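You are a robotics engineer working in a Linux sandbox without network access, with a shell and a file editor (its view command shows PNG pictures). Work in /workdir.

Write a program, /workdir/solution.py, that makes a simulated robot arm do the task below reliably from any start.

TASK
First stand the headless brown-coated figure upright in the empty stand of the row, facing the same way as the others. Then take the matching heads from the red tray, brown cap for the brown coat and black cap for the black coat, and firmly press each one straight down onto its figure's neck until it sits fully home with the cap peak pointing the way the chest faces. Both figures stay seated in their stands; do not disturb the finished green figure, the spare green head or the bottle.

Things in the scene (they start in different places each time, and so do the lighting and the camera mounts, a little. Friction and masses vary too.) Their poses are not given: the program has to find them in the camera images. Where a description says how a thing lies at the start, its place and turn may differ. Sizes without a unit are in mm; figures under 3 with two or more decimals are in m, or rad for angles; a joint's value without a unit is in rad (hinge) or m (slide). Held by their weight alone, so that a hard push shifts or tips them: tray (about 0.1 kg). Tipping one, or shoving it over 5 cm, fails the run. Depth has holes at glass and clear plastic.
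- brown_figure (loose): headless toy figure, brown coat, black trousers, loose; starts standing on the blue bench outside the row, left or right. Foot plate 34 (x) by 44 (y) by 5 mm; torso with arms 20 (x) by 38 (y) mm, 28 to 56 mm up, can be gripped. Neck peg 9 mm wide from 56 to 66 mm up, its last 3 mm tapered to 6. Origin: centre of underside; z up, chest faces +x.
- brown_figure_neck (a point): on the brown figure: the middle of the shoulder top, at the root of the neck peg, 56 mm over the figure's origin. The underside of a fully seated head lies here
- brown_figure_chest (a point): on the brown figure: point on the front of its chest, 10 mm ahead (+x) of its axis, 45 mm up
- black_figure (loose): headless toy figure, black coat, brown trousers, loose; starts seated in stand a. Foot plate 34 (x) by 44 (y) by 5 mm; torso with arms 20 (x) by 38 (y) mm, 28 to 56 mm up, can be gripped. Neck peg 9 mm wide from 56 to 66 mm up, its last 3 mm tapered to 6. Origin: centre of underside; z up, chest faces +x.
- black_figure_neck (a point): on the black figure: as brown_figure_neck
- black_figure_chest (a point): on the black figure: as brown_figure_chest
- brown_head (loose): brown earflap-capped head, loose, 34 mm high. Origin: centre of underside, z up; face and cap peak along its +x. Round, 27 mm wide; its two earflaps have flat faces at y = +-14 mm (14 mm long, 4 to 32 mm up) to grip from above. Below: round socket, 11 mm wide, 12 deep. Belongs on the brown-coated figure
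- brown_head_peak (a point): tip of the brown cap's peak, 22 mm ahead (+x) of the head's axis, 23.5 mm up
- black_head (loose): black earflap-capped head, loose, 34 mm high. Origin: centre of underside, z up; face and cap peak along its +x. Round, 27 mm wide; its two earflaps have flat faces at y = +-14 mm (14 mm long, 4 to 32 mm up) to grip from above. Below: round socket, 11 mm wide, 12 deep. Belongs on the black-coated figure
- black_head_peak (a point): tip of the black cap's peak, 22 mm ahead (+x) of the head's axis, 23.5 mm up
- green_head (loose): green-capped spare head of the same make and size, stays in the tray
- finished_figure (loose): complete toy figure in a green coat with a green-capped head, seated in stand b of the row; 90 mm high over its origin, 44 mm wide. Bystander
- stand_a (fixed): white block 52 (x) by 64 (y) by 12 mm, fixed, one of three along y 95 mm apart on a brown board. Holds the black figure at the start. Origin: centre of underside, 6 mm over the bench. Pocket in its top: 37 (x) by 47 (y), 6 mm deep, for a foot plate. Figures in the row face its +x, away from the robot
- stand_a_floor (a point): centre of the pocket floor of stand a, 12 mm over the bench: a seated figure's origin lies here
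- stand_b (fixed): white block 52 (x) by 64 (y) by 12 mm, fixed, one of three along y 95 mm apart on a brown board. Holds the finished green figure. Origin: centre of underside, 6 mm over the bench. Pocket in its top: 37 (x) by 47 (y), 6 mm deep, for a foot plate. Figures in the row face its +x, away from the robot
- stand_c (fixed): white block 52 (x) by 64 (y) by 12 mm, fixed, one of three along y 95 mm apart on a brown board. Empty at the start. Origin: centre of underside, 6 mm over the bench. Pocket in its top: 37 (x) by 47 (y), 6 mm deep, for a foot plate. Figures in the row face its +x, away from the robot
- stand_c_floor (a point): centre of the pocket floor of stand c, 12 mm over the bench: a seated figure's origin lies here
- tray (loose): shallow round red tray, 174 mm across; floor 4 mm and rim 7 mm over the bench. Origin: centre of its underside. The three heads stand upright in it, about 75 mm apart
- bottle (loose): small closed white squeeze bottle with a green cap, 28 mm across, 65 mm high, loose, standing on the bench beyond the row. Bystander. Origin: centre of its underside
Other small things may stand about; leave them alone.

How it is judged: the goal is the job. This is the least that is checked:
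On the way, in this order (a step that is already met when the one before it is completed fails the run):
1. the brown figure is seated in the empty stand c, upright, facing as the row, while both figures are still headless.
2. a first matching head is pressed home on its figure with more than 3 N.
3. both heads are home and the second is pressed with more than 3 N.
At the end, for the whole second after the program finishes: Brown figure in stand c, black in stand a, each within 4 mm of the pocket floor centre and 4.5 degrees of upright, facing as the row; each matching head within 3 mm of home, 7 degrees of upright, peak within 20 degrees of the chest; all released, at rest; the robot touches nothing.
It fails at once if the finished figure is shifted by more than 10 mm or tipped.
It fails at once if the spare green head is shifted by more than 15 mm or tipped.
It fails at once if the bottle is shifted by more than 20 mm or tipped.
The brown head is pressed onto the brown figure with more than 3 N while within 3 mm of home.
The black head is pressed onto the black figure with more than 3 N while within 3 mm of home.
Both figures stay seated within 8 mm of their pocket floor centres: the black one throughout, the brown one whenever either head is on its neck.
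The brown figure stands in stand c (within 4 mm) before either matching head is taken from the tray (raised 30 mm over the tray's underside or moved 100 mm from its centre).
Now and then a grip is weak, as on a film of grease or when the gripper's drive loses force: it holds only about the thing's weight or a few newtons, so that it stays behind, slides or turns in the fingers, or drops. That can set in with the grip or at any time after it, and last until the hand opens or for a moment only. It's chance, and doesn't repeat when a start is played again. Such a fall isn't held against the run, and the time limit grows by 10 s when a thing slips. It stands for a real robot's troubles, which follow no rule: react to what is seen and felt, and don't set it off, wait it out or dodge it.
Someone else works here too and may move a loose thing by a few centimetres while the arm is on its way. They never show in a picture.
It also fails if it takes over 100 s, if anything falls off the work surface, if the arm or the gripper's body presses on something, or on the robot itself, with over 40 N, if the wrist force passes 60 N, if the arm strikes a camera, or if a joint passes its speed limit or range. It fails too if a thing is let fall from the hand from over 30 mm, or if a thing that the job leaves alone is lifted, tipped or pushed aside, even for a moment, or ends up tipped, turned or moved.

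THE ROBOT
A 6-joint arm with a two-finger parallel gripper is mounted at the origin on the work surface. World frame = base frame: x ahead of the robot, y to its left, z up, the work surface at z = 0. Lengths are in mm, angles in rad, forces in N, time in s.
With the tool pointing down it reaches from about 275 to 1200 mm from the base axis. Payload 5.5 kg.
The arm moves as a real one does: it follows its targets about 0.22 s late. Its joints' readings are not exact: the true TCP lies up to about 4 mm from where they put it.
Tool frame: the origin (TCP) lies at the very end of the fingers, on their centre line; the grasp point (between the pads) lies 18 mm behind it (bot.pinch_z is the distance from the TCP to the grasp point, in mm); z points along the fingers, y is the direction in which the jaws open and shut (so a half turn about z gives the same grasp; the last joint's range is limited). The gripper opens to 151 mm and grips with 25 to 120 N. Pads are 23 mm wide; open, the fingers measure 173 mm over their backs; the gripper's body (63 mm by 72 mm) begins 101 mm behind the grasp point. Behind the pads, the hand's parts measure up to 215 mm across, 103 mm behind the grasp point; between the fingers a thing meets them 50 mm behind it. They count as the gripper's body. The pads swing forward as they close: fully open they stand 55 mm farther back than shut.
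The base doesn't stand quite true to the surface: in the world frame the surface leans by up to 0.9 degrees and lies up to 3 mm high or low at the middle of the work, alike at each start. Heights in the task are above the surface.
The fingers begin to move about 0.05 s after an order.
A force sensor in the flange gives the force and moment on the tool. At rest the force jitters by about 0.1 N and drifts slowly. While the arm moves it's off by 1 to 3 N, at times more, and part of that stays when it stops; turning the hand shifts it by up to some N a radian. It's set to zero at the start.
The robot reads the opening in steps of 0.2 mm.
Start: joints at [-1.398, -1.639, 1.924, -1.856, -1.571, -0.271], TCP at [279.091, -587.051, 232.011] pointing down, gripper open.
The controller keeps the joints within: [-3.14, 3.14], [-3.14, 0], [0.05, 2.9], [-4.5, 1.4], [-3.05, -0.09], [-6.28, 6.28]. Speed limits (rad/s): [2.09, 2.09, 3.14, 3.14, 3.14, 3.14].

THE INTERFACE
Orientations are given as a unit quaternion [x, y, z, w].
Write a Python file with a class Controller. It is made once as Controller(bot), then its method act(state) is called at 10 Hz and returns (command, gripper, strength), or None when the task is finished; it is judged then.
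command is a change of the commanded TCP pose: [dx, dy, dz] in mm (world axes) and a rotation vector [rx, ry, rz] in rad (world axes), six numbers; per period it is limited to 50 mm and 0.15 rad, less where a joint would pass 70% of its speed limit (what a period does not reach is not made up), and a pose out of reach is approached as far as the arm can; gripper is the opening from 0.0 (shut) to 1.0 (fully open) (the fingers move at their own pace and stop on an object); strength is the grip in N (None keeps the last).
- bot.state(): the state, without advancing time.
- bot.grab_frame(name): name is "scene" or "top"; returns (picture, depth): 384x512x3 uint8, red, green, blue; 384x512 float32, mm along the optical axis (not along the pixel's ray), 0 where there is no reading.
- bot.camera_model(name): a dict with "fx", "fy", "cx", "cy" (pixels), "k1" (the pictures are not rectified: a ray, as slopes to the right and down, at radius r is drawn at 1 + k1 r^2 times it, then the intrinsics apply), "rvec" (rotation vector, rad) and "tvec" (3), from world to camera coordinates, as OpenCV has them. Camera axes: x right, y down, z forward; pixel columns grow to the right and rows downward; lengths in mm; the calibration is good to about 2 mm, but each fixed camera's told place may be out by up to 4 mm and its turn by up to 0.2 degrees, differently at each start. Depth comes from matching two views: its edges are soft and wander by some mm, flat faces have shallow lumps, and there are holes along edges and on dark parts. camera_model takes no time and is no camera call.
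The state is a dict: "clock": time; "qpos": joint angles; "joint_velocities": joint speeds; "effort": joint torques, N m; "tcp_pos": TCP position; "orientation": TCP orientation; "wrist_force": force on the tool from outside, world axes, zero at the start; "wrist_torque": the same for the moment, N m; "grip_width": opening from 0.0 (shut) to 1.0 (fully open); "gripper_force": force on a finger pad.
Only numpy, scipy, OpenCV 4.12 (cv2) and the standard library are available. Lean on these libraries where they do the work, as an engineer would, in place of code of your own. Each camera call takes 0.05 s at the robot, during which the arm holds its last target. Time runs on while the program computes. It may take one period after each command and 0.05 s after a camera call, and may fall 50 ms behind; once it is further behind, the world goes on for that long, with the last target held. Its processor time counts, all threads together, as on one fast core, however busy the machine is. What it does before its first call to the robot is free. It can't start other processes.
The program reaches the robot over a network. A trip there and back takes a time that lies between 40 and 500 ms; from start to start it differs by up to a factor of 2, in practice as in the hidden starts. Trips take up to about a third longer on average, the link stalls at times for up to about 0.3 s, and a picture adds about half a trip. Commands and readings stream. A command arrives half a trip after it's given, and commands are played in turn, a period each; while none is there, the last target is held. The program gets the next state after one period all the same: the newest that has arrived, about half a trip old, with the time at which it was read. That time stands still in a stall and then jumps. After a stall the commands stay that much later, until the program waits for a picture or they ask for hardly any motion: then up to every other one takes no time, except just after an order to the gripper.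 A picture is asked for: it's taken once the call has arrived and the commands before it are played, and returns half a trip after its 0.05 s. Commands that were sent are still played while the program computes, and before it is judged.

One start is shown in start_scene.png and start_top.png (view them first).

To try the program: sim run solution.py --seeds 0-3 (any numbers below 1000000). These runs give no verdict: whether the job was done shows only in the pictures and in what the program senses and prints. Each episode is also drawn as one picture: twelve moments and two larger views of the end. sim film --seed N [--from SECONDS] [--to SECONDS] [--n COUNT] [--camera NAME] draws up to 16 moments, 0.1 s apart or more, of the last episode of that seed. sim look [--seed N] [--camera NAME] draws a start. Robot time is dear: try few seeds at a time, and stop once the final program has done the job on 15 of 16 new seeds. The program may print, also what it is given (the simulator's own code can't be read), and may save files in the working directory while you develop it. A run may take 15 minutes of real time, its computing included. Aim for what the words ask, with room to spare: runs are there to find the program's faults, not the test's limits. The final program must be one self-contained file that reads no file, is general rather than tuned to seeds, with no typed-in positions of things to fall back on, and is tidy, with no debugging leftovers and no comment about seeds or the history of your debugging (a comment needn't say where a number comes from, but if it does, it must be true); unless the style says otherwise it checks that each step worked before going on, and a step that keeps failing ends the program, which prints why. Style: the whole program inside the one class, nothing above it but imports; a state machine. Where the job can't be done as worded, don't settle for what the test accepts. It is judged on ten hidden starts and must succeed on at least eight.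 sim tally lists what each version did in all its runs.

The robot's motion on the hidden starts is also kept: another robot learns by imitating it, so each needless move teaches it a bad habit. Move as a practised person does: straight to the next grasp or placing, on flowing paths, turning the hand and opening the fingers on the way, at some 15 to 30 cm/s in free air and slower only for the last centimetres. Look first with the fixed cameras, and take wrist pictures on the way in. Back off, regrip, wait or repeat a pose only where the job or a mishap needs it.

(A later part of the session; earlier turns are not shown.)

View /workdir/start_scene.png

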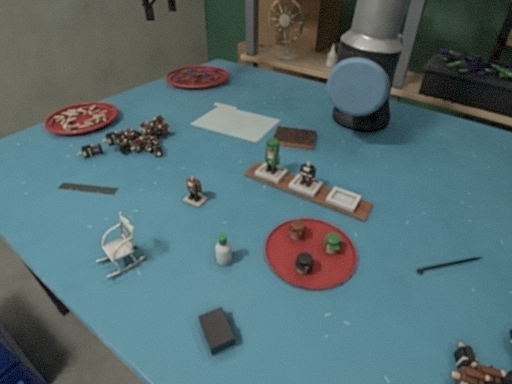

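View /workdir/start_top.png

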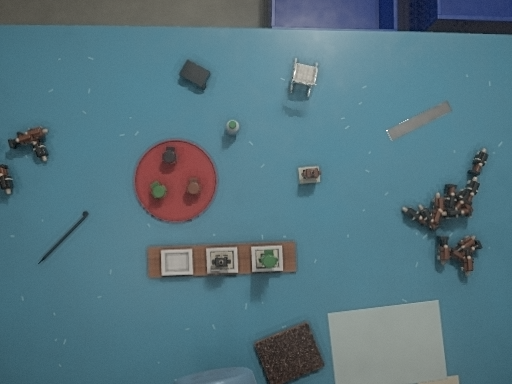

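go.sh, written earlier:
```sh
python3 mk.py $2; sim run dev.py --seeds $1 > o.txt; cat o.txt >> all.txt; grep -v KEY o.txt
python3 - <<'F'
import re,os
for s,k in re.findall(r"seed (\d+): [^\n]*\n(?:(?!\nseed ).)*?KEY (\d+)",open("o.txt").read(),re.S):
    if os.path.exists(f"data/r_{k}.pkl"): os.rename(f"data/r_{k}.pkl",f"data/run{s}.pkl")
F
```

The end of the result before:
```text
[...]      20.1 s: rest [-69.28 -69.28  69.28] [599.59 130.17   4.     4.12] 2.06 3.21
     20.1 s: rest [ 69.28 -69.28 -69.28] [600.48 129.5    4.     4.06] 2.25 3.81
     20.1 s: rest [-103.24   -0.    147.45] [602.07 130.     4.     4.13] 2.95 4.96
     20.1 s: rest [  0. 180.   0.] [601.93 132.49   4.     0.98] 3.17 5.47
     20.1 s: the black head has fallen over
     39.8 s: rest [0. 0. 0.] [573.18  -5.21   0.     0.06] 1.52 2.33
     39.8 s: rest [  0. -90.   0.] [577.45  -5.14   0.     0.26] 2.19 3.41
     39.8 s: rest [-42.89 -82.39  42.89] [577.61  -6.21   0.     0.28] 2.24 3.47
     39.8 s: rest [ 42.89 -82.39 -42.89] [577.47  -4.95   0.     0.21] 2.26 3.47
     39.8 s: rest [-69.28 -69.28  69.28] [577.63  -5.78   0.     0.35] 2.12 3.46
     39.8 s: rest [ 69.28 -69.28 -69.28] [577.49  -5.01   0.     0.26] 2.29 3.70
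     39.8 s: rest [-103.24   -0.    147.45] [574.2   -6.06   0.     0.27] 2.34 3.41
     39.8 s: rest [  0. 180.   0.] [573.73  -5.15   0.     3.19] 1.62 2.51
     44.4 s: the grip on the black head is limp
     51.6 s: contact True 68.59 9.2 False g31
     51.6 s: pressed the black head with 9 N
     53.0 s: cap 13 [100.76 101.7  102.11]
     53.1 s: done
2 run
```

```bash
cd /workdir && cat -n solution.py | sed -n 1,420p
```

```bash
cd /workdir && cat -n solution.py | sed -n 421,800p
```

```bash
cd /workdir && cat -n solution.py | sed -n '801,$p'; cat go.sh mk.py hook1.py hook3.py ed.py; sim tally
```

```text
     1	from collections import Counter, deque
     2	from types import SimpleNamespace
     3	
     4	import cv2
     5	import numpy as np
     6	from scipy import linalg, ndimage
     7	from scipy.spatial.transform import Rotation
     8	
     9	
    10	class Controller:
    11	    """Stands the brown figure in the empty stand, then presses the two matching heads home.
    12	
    13	    After the `survey`, each of the three things goes through the states
    14	
    15	        choose -> approach -> grasp -> carry -> align -> insert -> press or set_down -> release -> check
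    16	
    17	    and mishaps lead to `regrip`, `put_back`, `relocate` and `stand_up`. A state is a
    18	    generator that sets the hand's target, yields once per period and returns the next state.
    19	
    20	    All poses are (x, y, z, yaw) in the bench frame: z = 0 is the bench, and x and y are as the top
    21	    camera has them. Things are located by drawing their shapes and fitting them to the pictures.
    22	    The arm's readings are off from that frame by more than the fits' play, so the offset is
    23	    estimated along the way from where the scene camera sees the fingers and the held foot plate.
    24	    """
    25	
    26	    # Robot and motion
    27	    PERIOD, FULL_OPENING, STRENGTH = 0.1, 151.0, 30.0
    28	    SPEED, LIFT_SPEED, TURN_RATE, LEAN_RATE, RAMP = 280.0, 200.0, 1.4, 0.9, 0.4
    29	    HAND_RADIUS = 48.0
    30	    TOUCH, PRESS, LIMP = 3.5, 9.0, 4.0
    31	    TRIES = 6
    32	
    33	    # The scene: heights over the bench, and nominal colours (red, green, blue), which the fits adapt
    34	    WORK_CENTRE = np.array([560.0, 0.0])
    35	    TRAY_FLOOR, POCKET_FLOOR, POCKET_RIM, NECK, PEG_TIP = 4.0, 12.0, 18.0, 68.0, 78.0
    36	    BLUE, WOOD, RED = (81, 122, 137), (115, 82, 60), (140, 62, 60)
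    37	    WHITE, CREAM, SKIN, BADGE, PAD = (180, 176, 170), (165, 160, 145), (170, 150, 125), (215, 215, 195), (60, 68, 72)
    38	    CLOTH = {"brown": (108, 78, 62), "black": (56, 57, 57), "green": (72, 118, 72)}
    39	
    40	    # Pictures are compared in four channels: brightness, two colour differences and height
    41	    TO_YCC = np.array([[0.299, 0.587, 0.114], [0.5, -0.419, -0.081], [-0.169, -0.331, 0.5]])
    42	    BLUR = {"top": (0.4, 2.0, 2.0, 1.2), "scene": (0.7, 2.0, 2.0, 1.0)}
    43	    NOISE = {"top": np.array([10, 2.5, 2.5, 5]), "scene": np.array([10, 2.5, 2.5, 7])}
    44	    FACE_SPREAD = np.array([12.0, 2.0, 2.0, 1.5])
    45	    SLIDE, RISE, TURN = [(0.7, 0, 0, 0), (0, 0.7, 0, 0)], [(0, 0, 0.7, 0)], [(0, 0, 0, 0.06)]
    46	
    47	    def __init__(self, bot):
    48	        self.bot = bot
    49	        self.now = bot.state()
    50	        self.sent_pos = np.array(self.now["tcp_pos"], float)
    51	        self.sent_rot = Rotation.from_quat(self.now["orientation"])
    52	        self.cameras = self.bench_rot = self.bench_shift = self.first_top = self.backdrop = self.job = None
    53	        self.target, self.pitch, self.opening = np.zeros(4), 0.0, self.FULL_OPENING
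    54	        self.forces, self.rest_force = deque(maxlen=5), 0.0
    55	        self.things, self.first_places, self.clutter, self.jobs = {}, [], [], []
    56	        # Estimate: the arm's offset (2) and its gradient (4), then the held figure's shift along
    57	        # the pads and its error in height.
    58	        self.estimate = np.zeros(8)
    59	        self.covariance = np.diag(np.square([5, 5, 0.002, 0.002, 0.002, 0.002, 1, 1]))
    60	        self.visits = Counter()
    61	        self.steps = self.survey()
    62	
    63	    def act(self, state):
    64	        self.now = state
    65	        self.forces.append(state["wrist_force"][2])
    66	        while self.steps is not None:
    67	            try:
    68	                next(self.steps)
    69	                return self.command(), self.opening / self.FULL_OPENING, self.STRENGTH
    70	            except StopIteration as end:
    71	                self.enter(end.value)
    72	        return None
    73	
    74	    def enter(self, state):
    75	        self.steps = None
    76	        if state is not None:
    77	            step = state.__name__, self.job.name if self.job else "the start"
    78	            self.visits[step] += 1
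    79	            if self.visits[step] > self.TRIES:
    80	                self.stop("step '%s' keeps failing for the %s" % step)
    81	            else:
    82	                self.steps = state()
    83	
    84	    def report(self, text):
    85	        print(f"{self.now['clock']:5.1f} s: {text}")
    86	
    87	    def stop(self, reason):
    88	        self.report("stopped: " + reason)
    89	
    90	    # ------------------------------------------------------------------ states
    91	
    92	    def survey(self):
    93	        """Find everything in both fixed cameras."""
    94	        self.cameras = {name: self.make_camera(name) for name in ("top", "scene")}
    95	        top, scene = self.look("top"), self.look("scene")
    96	        self.bench_rot, self.bench_shift = self.bench_pose(np.mean([self.level(top), self.level(scene)], 0))
    97	        self.target = self.hand()
    98	        blobs = self.blobs(top, self.WORK_CENTRE, 700)
    99	        missing = self.find_row(top, blobs) or self.find_heads(top, blobs) or self.find_figure(top, blobs)
   100	        if missing:
   101	            self.report(f"cannot find {missing}")
   102	            self.things = {}
   103	            yield
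   104	            return self.survey
   105	        self.register(scene, blobs)
   106	        self.tell_facing(scene, top)
   107	        self.first_top, self.backdrop = top, scene
   108	        self.clutter = [blob for blob in blobs
   109	                        if all(self.apart(blob.xy, thing.pose) > 25 for thing in self.things.values() if thing.height)]
   110	        self.first_places = [thing.pose for name, thing in self.things.items() if name != "board"]
   111	        self.jobs = [self.make_job(name, scene) for name in ("brown figure", "brown head", "black head")]
   112	        return self.choose
   113	
   114	    def choose(self):
   115	        """The figure comes first, then the heads, the nearer one first."""
   116	        if not self.jobs:
   117	            yield
   118	            return self.report("done")
   119	        self.job = min(self.jobs, key=lambda job: (job.is_head, self.apart(job.thing.pose, self.target)))
   120	        return self.approach
   121	
   122	    def approach(self):
   123	        """Come in over the thing, and see where it is by now and where the fingers really are."""
   124	        job, thing = self.job, self.job.thing
   125	        if not job.is_head:
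   126	            job.width, job.grasp_turn = self.figure_grip()
   127	        self.opening = job.width + job.play
   128	        yaw = self.grasp_yaw(thing.pose[3] + job.grasp_turn, self.wrap(self.seat()[3] - thing.pose[3]))
   129	        yield from self.travel(self.told(np.r_[thing.pose[:2], thing.pose[2] + thing.height + 30, yaw]))
   130	        yield from self.wait(1)
   131	        shot = self.look("scene")
   132	        self.sight_fingers(shot)
   133	        place = self.track(shot)
   134	        if place is None:
   135	            self.report(f"the {job.name} is not where it was")
   136	            return self.relocate
   137	        moved = self.apart(place, thing.pose)
   138	        thing.pose = np.r_[place, thing.pose[2:]]
   139	        if moved > 5:
   140	            self.report(f"the {job.name} has been moved by {moved:.0f} mm")
   141	            return self.approach
   142	        return self.grasp
   143	
   144	    def grasp(self):
   145	        job, pose = self.job, self.job.thing.pose
   146	        yield from self.slide(self.told(np.r_[pose[:2], pose[2] + job.grasp_height, self.target[3]]))
   147	        yield from self.wait(1)
   148	        yield from self.close()
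   149	        if not self.holding():
   150	            self.report(f"missed the {job.name}")
   151	            return self.relocate
   152	        hand = self.hand()
   153	        job.picked_at, job.slipped = self.target.copy(), False
   154	        job.hang = hand[2] - pose[2] - 0.4  # closing presses the thing a little into its support
   155	        job.turn = job.grasp_turn + np.pi * round((hand[3] - pose[3] - job.grasp_turn) / np.pi)
   156	        job.shift = ((pose - hand)[:2] - self.offset(hand)) @ self.axis(hand[3])
   157	        if not job.is_head:
   158	            # The jaws centre the figure one way only; along the pads it stays where it stood.
   159	            self.forget(6, 10.0)
   160	            self.observe(self.axis(hand[3]) @ self.held_rows(hand), self.axis(hand[3]) @ (pose - hand)[:2], 0.8)
   161	        return self.carry
   162	
   163	    def carry(self):
   164	        job = self.job
   165	        for _ in self.travel(self.over_seat(job.hover), job.hang):
   166	            if not self.holding():
   167	                return self.lost()
   168	            if self.now["gripper_force"] < self.LIMP and self.target[2] < job.picked_at[2] + 40:
   169	                # The arm lags its target, so the thing is barely off the ground: take hold afresh.
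   170	                self.report(f"the grip on the {job.name} is limp")
   171	                self.opening = job.width + job.play
   172	                yield from self.slide(np.r_[job.picked_at[:2], job.picked_at[2] + 45, job.picked_at[3]])
   173	                return self.approach
   174	            yield
   175	        return self.align
   176	
   177	    def align(self):
   178	        """Look at the figure over its pocket; a head needs a look only if it may have slipped."""
   179	        job = self.job
   180	        if job.is_head and not job.slipped:
   181	            return self.insert
   182	        yield from self.settle()
   183	        shot = self.look("scene")
   184	        if not self.holding():
   185	            return self.lost()
   186	        if job.slipped:
   187	            self.sight_slip(shot)
   188	        if not job.is_head:
   189	            self.sight_plate(shot)
   190	        return self.insert
   191	
   192	    def insert(self):
   193	        """Feel down into the pocket or onto the peg; if it lands on the edge, try close by."""
   194	        job = self.job
   195	        for nudge in job.search:
   196	            nudge = self.turn(self.seat()[3], 4) @ np.r_[nudge, 0, 0]
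   197	            yield from self.slide(self.over_seat(job.entry + 2.5) + nudge)
   198	            touched = yield from self.feel_down(job.entry, job.home)
   199	            if not self.holding():
   200	                return self.lost()
   201	            height = self.hand()[2] - job.hang
   202	            self.report(f"contact {touched} {height:.2f} {self.push():.1f} {job.slipped} g{self.now['gripper_force']:.0f}")  #DBG
   203	            is_in = touched and height < job.entry - (7.5 if job.is_head else 2.0)
   204	            if job.is_head and job.slipped or not is_in and (job.is_head or job.slipped or abs(height - job.entry) > 2):
   205	                yield
   206	                is_in = self.looks_seated(self.look("scene"), in_hand=True)
   207	            if is_in and job.is_head:
   208	                return self.press if touched else self.regrip
   209	            if is_in:
   210	                return self.set_down if touched else self.release
   211	            self.report(f"the {job.name} landed on the edge")
   212	            if job.is_head or abs(height - job.entry) > 2:
   213	                job.hang += height - job.entry
   214	            else:
   215	                self.observe(np.eye(8)[7], job.entry - height, 0.4)
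   216	            yield from self.slide(np.r_[self.target[:2], self.hand()[2] + 2.5, self.target[3]])
   217	        return self.put_back
   218	
   219	    def set_down(self):
   220	        """The figure stands on the pocket floor, which tells its height and roughly its place."""
   221	        job, hand = self.job, self.hand()
   222	        error = job.home - (hand[2] - job.hang)
   223	        if abs(error) < 1.5 and not job.slipped:
   224	            self.observe(np.eye(8)[7], error, 0.3)
   225	        for row, error in zip(self.held_rows(hand), (self.seat() - hand)[:2]):
   226	            self.observe(row, error, 1.0)
   227	        yield
   228	        return self.release
   229	
   230	    def press(self):
   231	        """Push the head home, and make sure by the force that it was pressed."""
   232	        job = self.job
   233	        start = self.hand()[2]
   234	        while self.push() < self.PRESS:
   235	            if not self.holding() or self.hand()[2] < start - 2.5:
   236	                return self.regrip
   237	            self.target[2] = self.hand()[2] - 0.8
   238	            yield
   239	        self.report(f"pressed the {job.name} with {self.push():.0f} N")
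   240	        yield
   241	        return self.release
   242	
   243	    def release(self):
   244	        job, hand, seat = self.job, self.hand(), self.seat()
   245	        if not job.is_head:
   246	            place = (hand + np.r_[self.held_rows(hand) @ self.estimate, 0, 0] - seat) @ self.turn(seat[3], 4)
   247	            seat = seat + self.turn(seat[3], 4) @ np.r_[np.clip(place[:2], -1.5, 1.5), 0, 0]
   248	            self.report(f"placed {place[:2]} est {self.estimate}")  #DBG
   249	        job.thing.pose = seat
   250	        self.opening, self.target[2] = job.width + 16, hand[2]
   251	        yield from self.wait(2)
   252	        clear = job.home + job.thing.height + (20 if job.is_head else 35)
   253	        yield from self.slide(np.r_[self.target[:2], clear, self.target[3]])
   254	        return self.check
   255	
   256	    def check(self):
   257	        """See that the thing sits in its seat, and that the figure faces as the row does."""
   258	        job, thing = self.job, self.job.thing
   259	        yield
   260	        shot = self.look("scene")
   261	        job.last_seen, job.seen_at = shot, thing.pose.copy()
   262	        if not self.looks_seated(shot):
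   263	            self.report(f"the {job.name} is not seated")
   264	            return self.relocate
   265	        if not job.is_head:
   266	            self.tell_facing(shot, leaning=0.15)
   267	            if np.cos(thing.pose[3] - self.seat()[3]) < 0:
   268	                self.report("the figure faces backward")
   269	                return self.approach
   270	        self.jobs.remove(job)
   271	        return self.choose
   272	
   273	    def regrip(self):
   274	        """The head is on its neck but slides in the fingers: take a fresh hold to press it."""
   275	        job = self.job
   276	        self.report(f"the {job.name} slides in the fingers")
   277	        self.opening = job.width + 10
   278	        yield from self.wait(2)
   279	        yield from self.slide(np.r_[self.target[:2], job.home + job.grasp_height, self.target[3]])
   280	        yield from self.wait(1)
   281	        yield from self.close()
   282	        return self.press if self.holding() else self.lost()
   283	
   284	    def put_back(self):
   285	        """The thing will not go in as it is held: stand it where it came from and begin again."""
   286	        job = self.job
   287	        self.report(f"the {job.name} does not go in")
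   288	        floor = job.thing.pose[2]
   289	        yield from self.travel(np.r_[job.picked_at[:2], floor + job.hang + 10, self.target[3]], job.hang)
   290	        yield from self.feel_down(floor + 4, floor)
   291	        return self.relocate
   292	
   293	    def relocate(self):
   294	        """Open, stand aside so that both cameras see the work, and find the thing again."""
   295	        job = self.job
   296	        self.opening = max(self.opening, job.width + 16)
   297	        yield from self.wait(2)
   298	        yield from self.slide(np.r_[self.target[:2], max(self.target[2], 125), self.target[3]])
   299	        yield from self.travel(np.r_[340, np.clip(self.target[1] - 220, -480, -280), 170, self.target[3]])
   300	        top, scene = self.look("top"), self.look("scene")
   301	        job.rest = self.find_loose(top, scene)
   302	        if job.rest is None:
   303	            return self.stop(f"cannot find the {job.name} any more")
   304	        if job.rest.tipped:
   305	            self.report(f"the {job.name} has fallen over")
   306	            return self.stand_up
   307	        if not job.is_head:
   308	            self.tell_facing(scene, top)
   309	        job.last_seen, job.seen_at = scene, job.thing.pose.copy()
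   310	        return self.approach
   311	
   312	    def stand_up(self):
   313	        """Take a fallen thing to a bare spot and right it there: grip it with the hand leaning one
   314	        way and lean the hand the other way, a quarter turn at a time."""
   315	        job, rest = self.job, self.job.rest
   316	        spot = self.bare_spot(rest.grip)
   317	        if spot is None:
   318	            return self.stop(f"no room to stand the {job.name} up")
   319	        crosswise = np.arctan2(spot[1], spot[0]) + np.pi / 2
   320	        swing = (crosswise - rest.grip[3] + np.pi / 2) % np.pi - np.pi / 2
   321	        yaw = self.grasp_yaw(rest.grip[3], swing)
   322	        side = np.sign(np.cos(yaw - rest.grip[3]))
   323	        level = rest.grip[2] - rest.floor
   324	        tips = rest.floor + max(level - 6, 7)
   325	        self.opening = 62.0
   326	        yield from self.travel(self.told(np.r_[rest.grip[:2], rest.grip[2] + 45, yaw]))
   327	        yield from self.slide(self.told(np.r_[rest.grip[:2], tips + 3, yaw]))
   328	        job.hang = 0.0
   329	        yield from self.feel_down(tips - 1, tips - 1, beyond=-2, held=False)
   330	        yield from self.close()
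   331	        job.hang = self.hand()[2] - rest.floor
   332	        if self.width() < 15:
   333	            return self.lost()
   334	        yield from self.travel(self.told(np.r_[spot, job.hang + 3, yaw + swing]), job.hang)
   335	        yield from self.feel_down(0, 0, beyond=-0.8, held=False)
   336	        centre = self.target.copy()
   337	        for angle, next_level in rest.steps:
   338	            if self.width() < 15:
   339	                return self.lost()
   340	            self.opening = self.width() + 12
   341	            yield from self.wait(2)
   342	            centre[2] = level
   343	            yield from self.lean(centre, side * angle / 2)
   344	            yield from self.close()
   345	            job.hang = level = next_level
   346	            yield from self.slide(np.r_[centre[:2], job.grip_at + 22, centre[3]])
   347	            yield from self.lean(self.target, -side * angle / 2)
   348	            yield from self.slide(np.r_[centre[:2], level + 6, centre[3]])
   349	            yield from self.feel_down(0, 0, beyond=0, held=False)
   350	        self.opening = 62.0
   351	        yield from self.wait(3)
   352	        yield from self.slide(np.r_[centre[:2], job.thing.height + 30, centre[3]])
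   353	        yield from self.lean(self.target + (0, 0, 30, 0), 0.0)
   354	        job.thing.pose = np.r_[spot, 0, 0]
   355	        return self.relocate
   356	
   357	    # ------------------------------------------------------------------ the job in hand
   358	
   359	    def make_job(self, name, shot):
   360	        """A head is held by its earflaps, the figure by chest and back. `entry` is the height at
   361	        which the thing can catch on its seat, `hang` how far it reaches below the fingertips,
   362	        `search` the tries around the seat, first along the camera's view, where it is least sure."""
   363	        thing = self.things[name]
   364	        job = SimpleNamespace(name=name, thing=thing, is_head=name.endswith("head"), last_seen=shot,
   365	                              seen_at=thing.pose.copy(), picked_at=None, rest=None, slipped=False,
   366	                              hang=0.0, turn=0.0, shift=0.0)
   367	        if job.is_head:
   368	            job.width, job.play, job.grasp_turn, job.grasp_height, job.grip_at = 28.0, 22.0, 0.0, 11.0, 19.0
   369	            job.hover, job.entry, job.home = self.PEG_TIP + 12, self.PEG_TIP, self.NECK
   370	        else:
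   371	            job.width, job.play, job.grasp_turn, job.grasp_height, job.grip_at = 20.0, 32.0, np.pi / 2, 31.0, 42.0
   372	            job.hover, job.entry, job.home = 70.0, self.POCKET_RIM, self.POCKET_FLOOR
   373	        job.search = (3.0 if job.is_head else 1.9) * np.array(
   374	            [(0, 0), (1, 0.3), (-1, -0.3), (0, 1), (0, -1), (2, 0.7), (-2, -0.7), (1, -1), (-1, 1),
   375	             (1, 1.5), (-1, -1.5)])
   376	        return job
   377	
   378	    def seat(self):
   379	        """The pose in which the thing belongs."""
   380	        job = self.job
   381	        base = self.things[job.name.replace("head", "figure") if job.is_head else "brown stand"].pose
   382	        return np.r_[base[:2], job.home, base[3]]
   383	
   384	    def over_seat(self, height):
   385	        """The target that holds the thing over its seat with its underside at `height`."""
   386	        job, seat = self.job, self.seat()
   387	        yaw = self.target[3] + self.wrap(seat[3] + job.turn - self.target[3])
   388	        shift = job.shift if job.is_head else self.estimate[6]
   389	        return self.told(np.r_[seat[:2] - shift * self.axis(yaw), height + job.hang, yaw])
   390	
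   391	    def figure_grip(self):
   392	        """The figure's width and the hand's turn against it. Chest and back are best, as the jaws
   393	        then centre it in the direction that the scene camera judges worst; but the arms will do
   394	        if something tall is in the way."""
   395	        job, pose, obstacles = self.job, self.job.thing.pose, self.obstacles(self.job.thing)
   396	        rise = obstacles[:, 3] - pose[2] - job.grasp_height
   397	        obstacles, linkage = obstacles[rise > -5], rise[rise > -5] > 35
   398	
   399	        def room(grip):
   400	            half = np.where(linkage[:, None], (25, 31), (13, 13)) + (0, (grip[0] + job.play) / 2)
   401	            gaps = np.abs((obstacles[:, :2] - pose[:2]) @ self.turn(pose[3] + grip[1], 2)) - half
   402	            return min(8, *(np.linalg.norm(gaps.clip(0), axis=1) - obstacles[:, 2]))
   403	
   404	        return max([(20.0, np.pi / 2), (38.0, 0.0)], key=room)
   405	
   406	    def obstacles(self, besides):
   407	        """Rows of x, y, radius and top for all that stands about."""
   408	        return np.array([(*thing.pose[:2], thing.radius, thing.pose[2] + thing.height)
   409	                         for thing in self.things.values() if thing.height and thing is not besides]
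   410	                        + [(*blob.xy, blob.radius, blob.height + 6) for blob in self.clutter])
   411	
   412	    def grasp_yaw(self, yaw, then):
   413	        """Of the grasps half a turn apart, the nearest that leaves the last joint room to turn on."""
   414	        turns = (yaw - self.target[3]) % np.pi + np.pi * np.arange(-2, 2)
   415	        joint = self.now["qpos"][5] - turns
   416	        turns = turns[np.maximum(np.abs(joint), np.abs(joint - then)) < 4.6]
   417	        return self.target[3] + turns[np.argmin(np.abs(turns))]
   418	
   419	    def width(self):
   420	        return self.now["grip_width"] * self.FULL_OPENING
```

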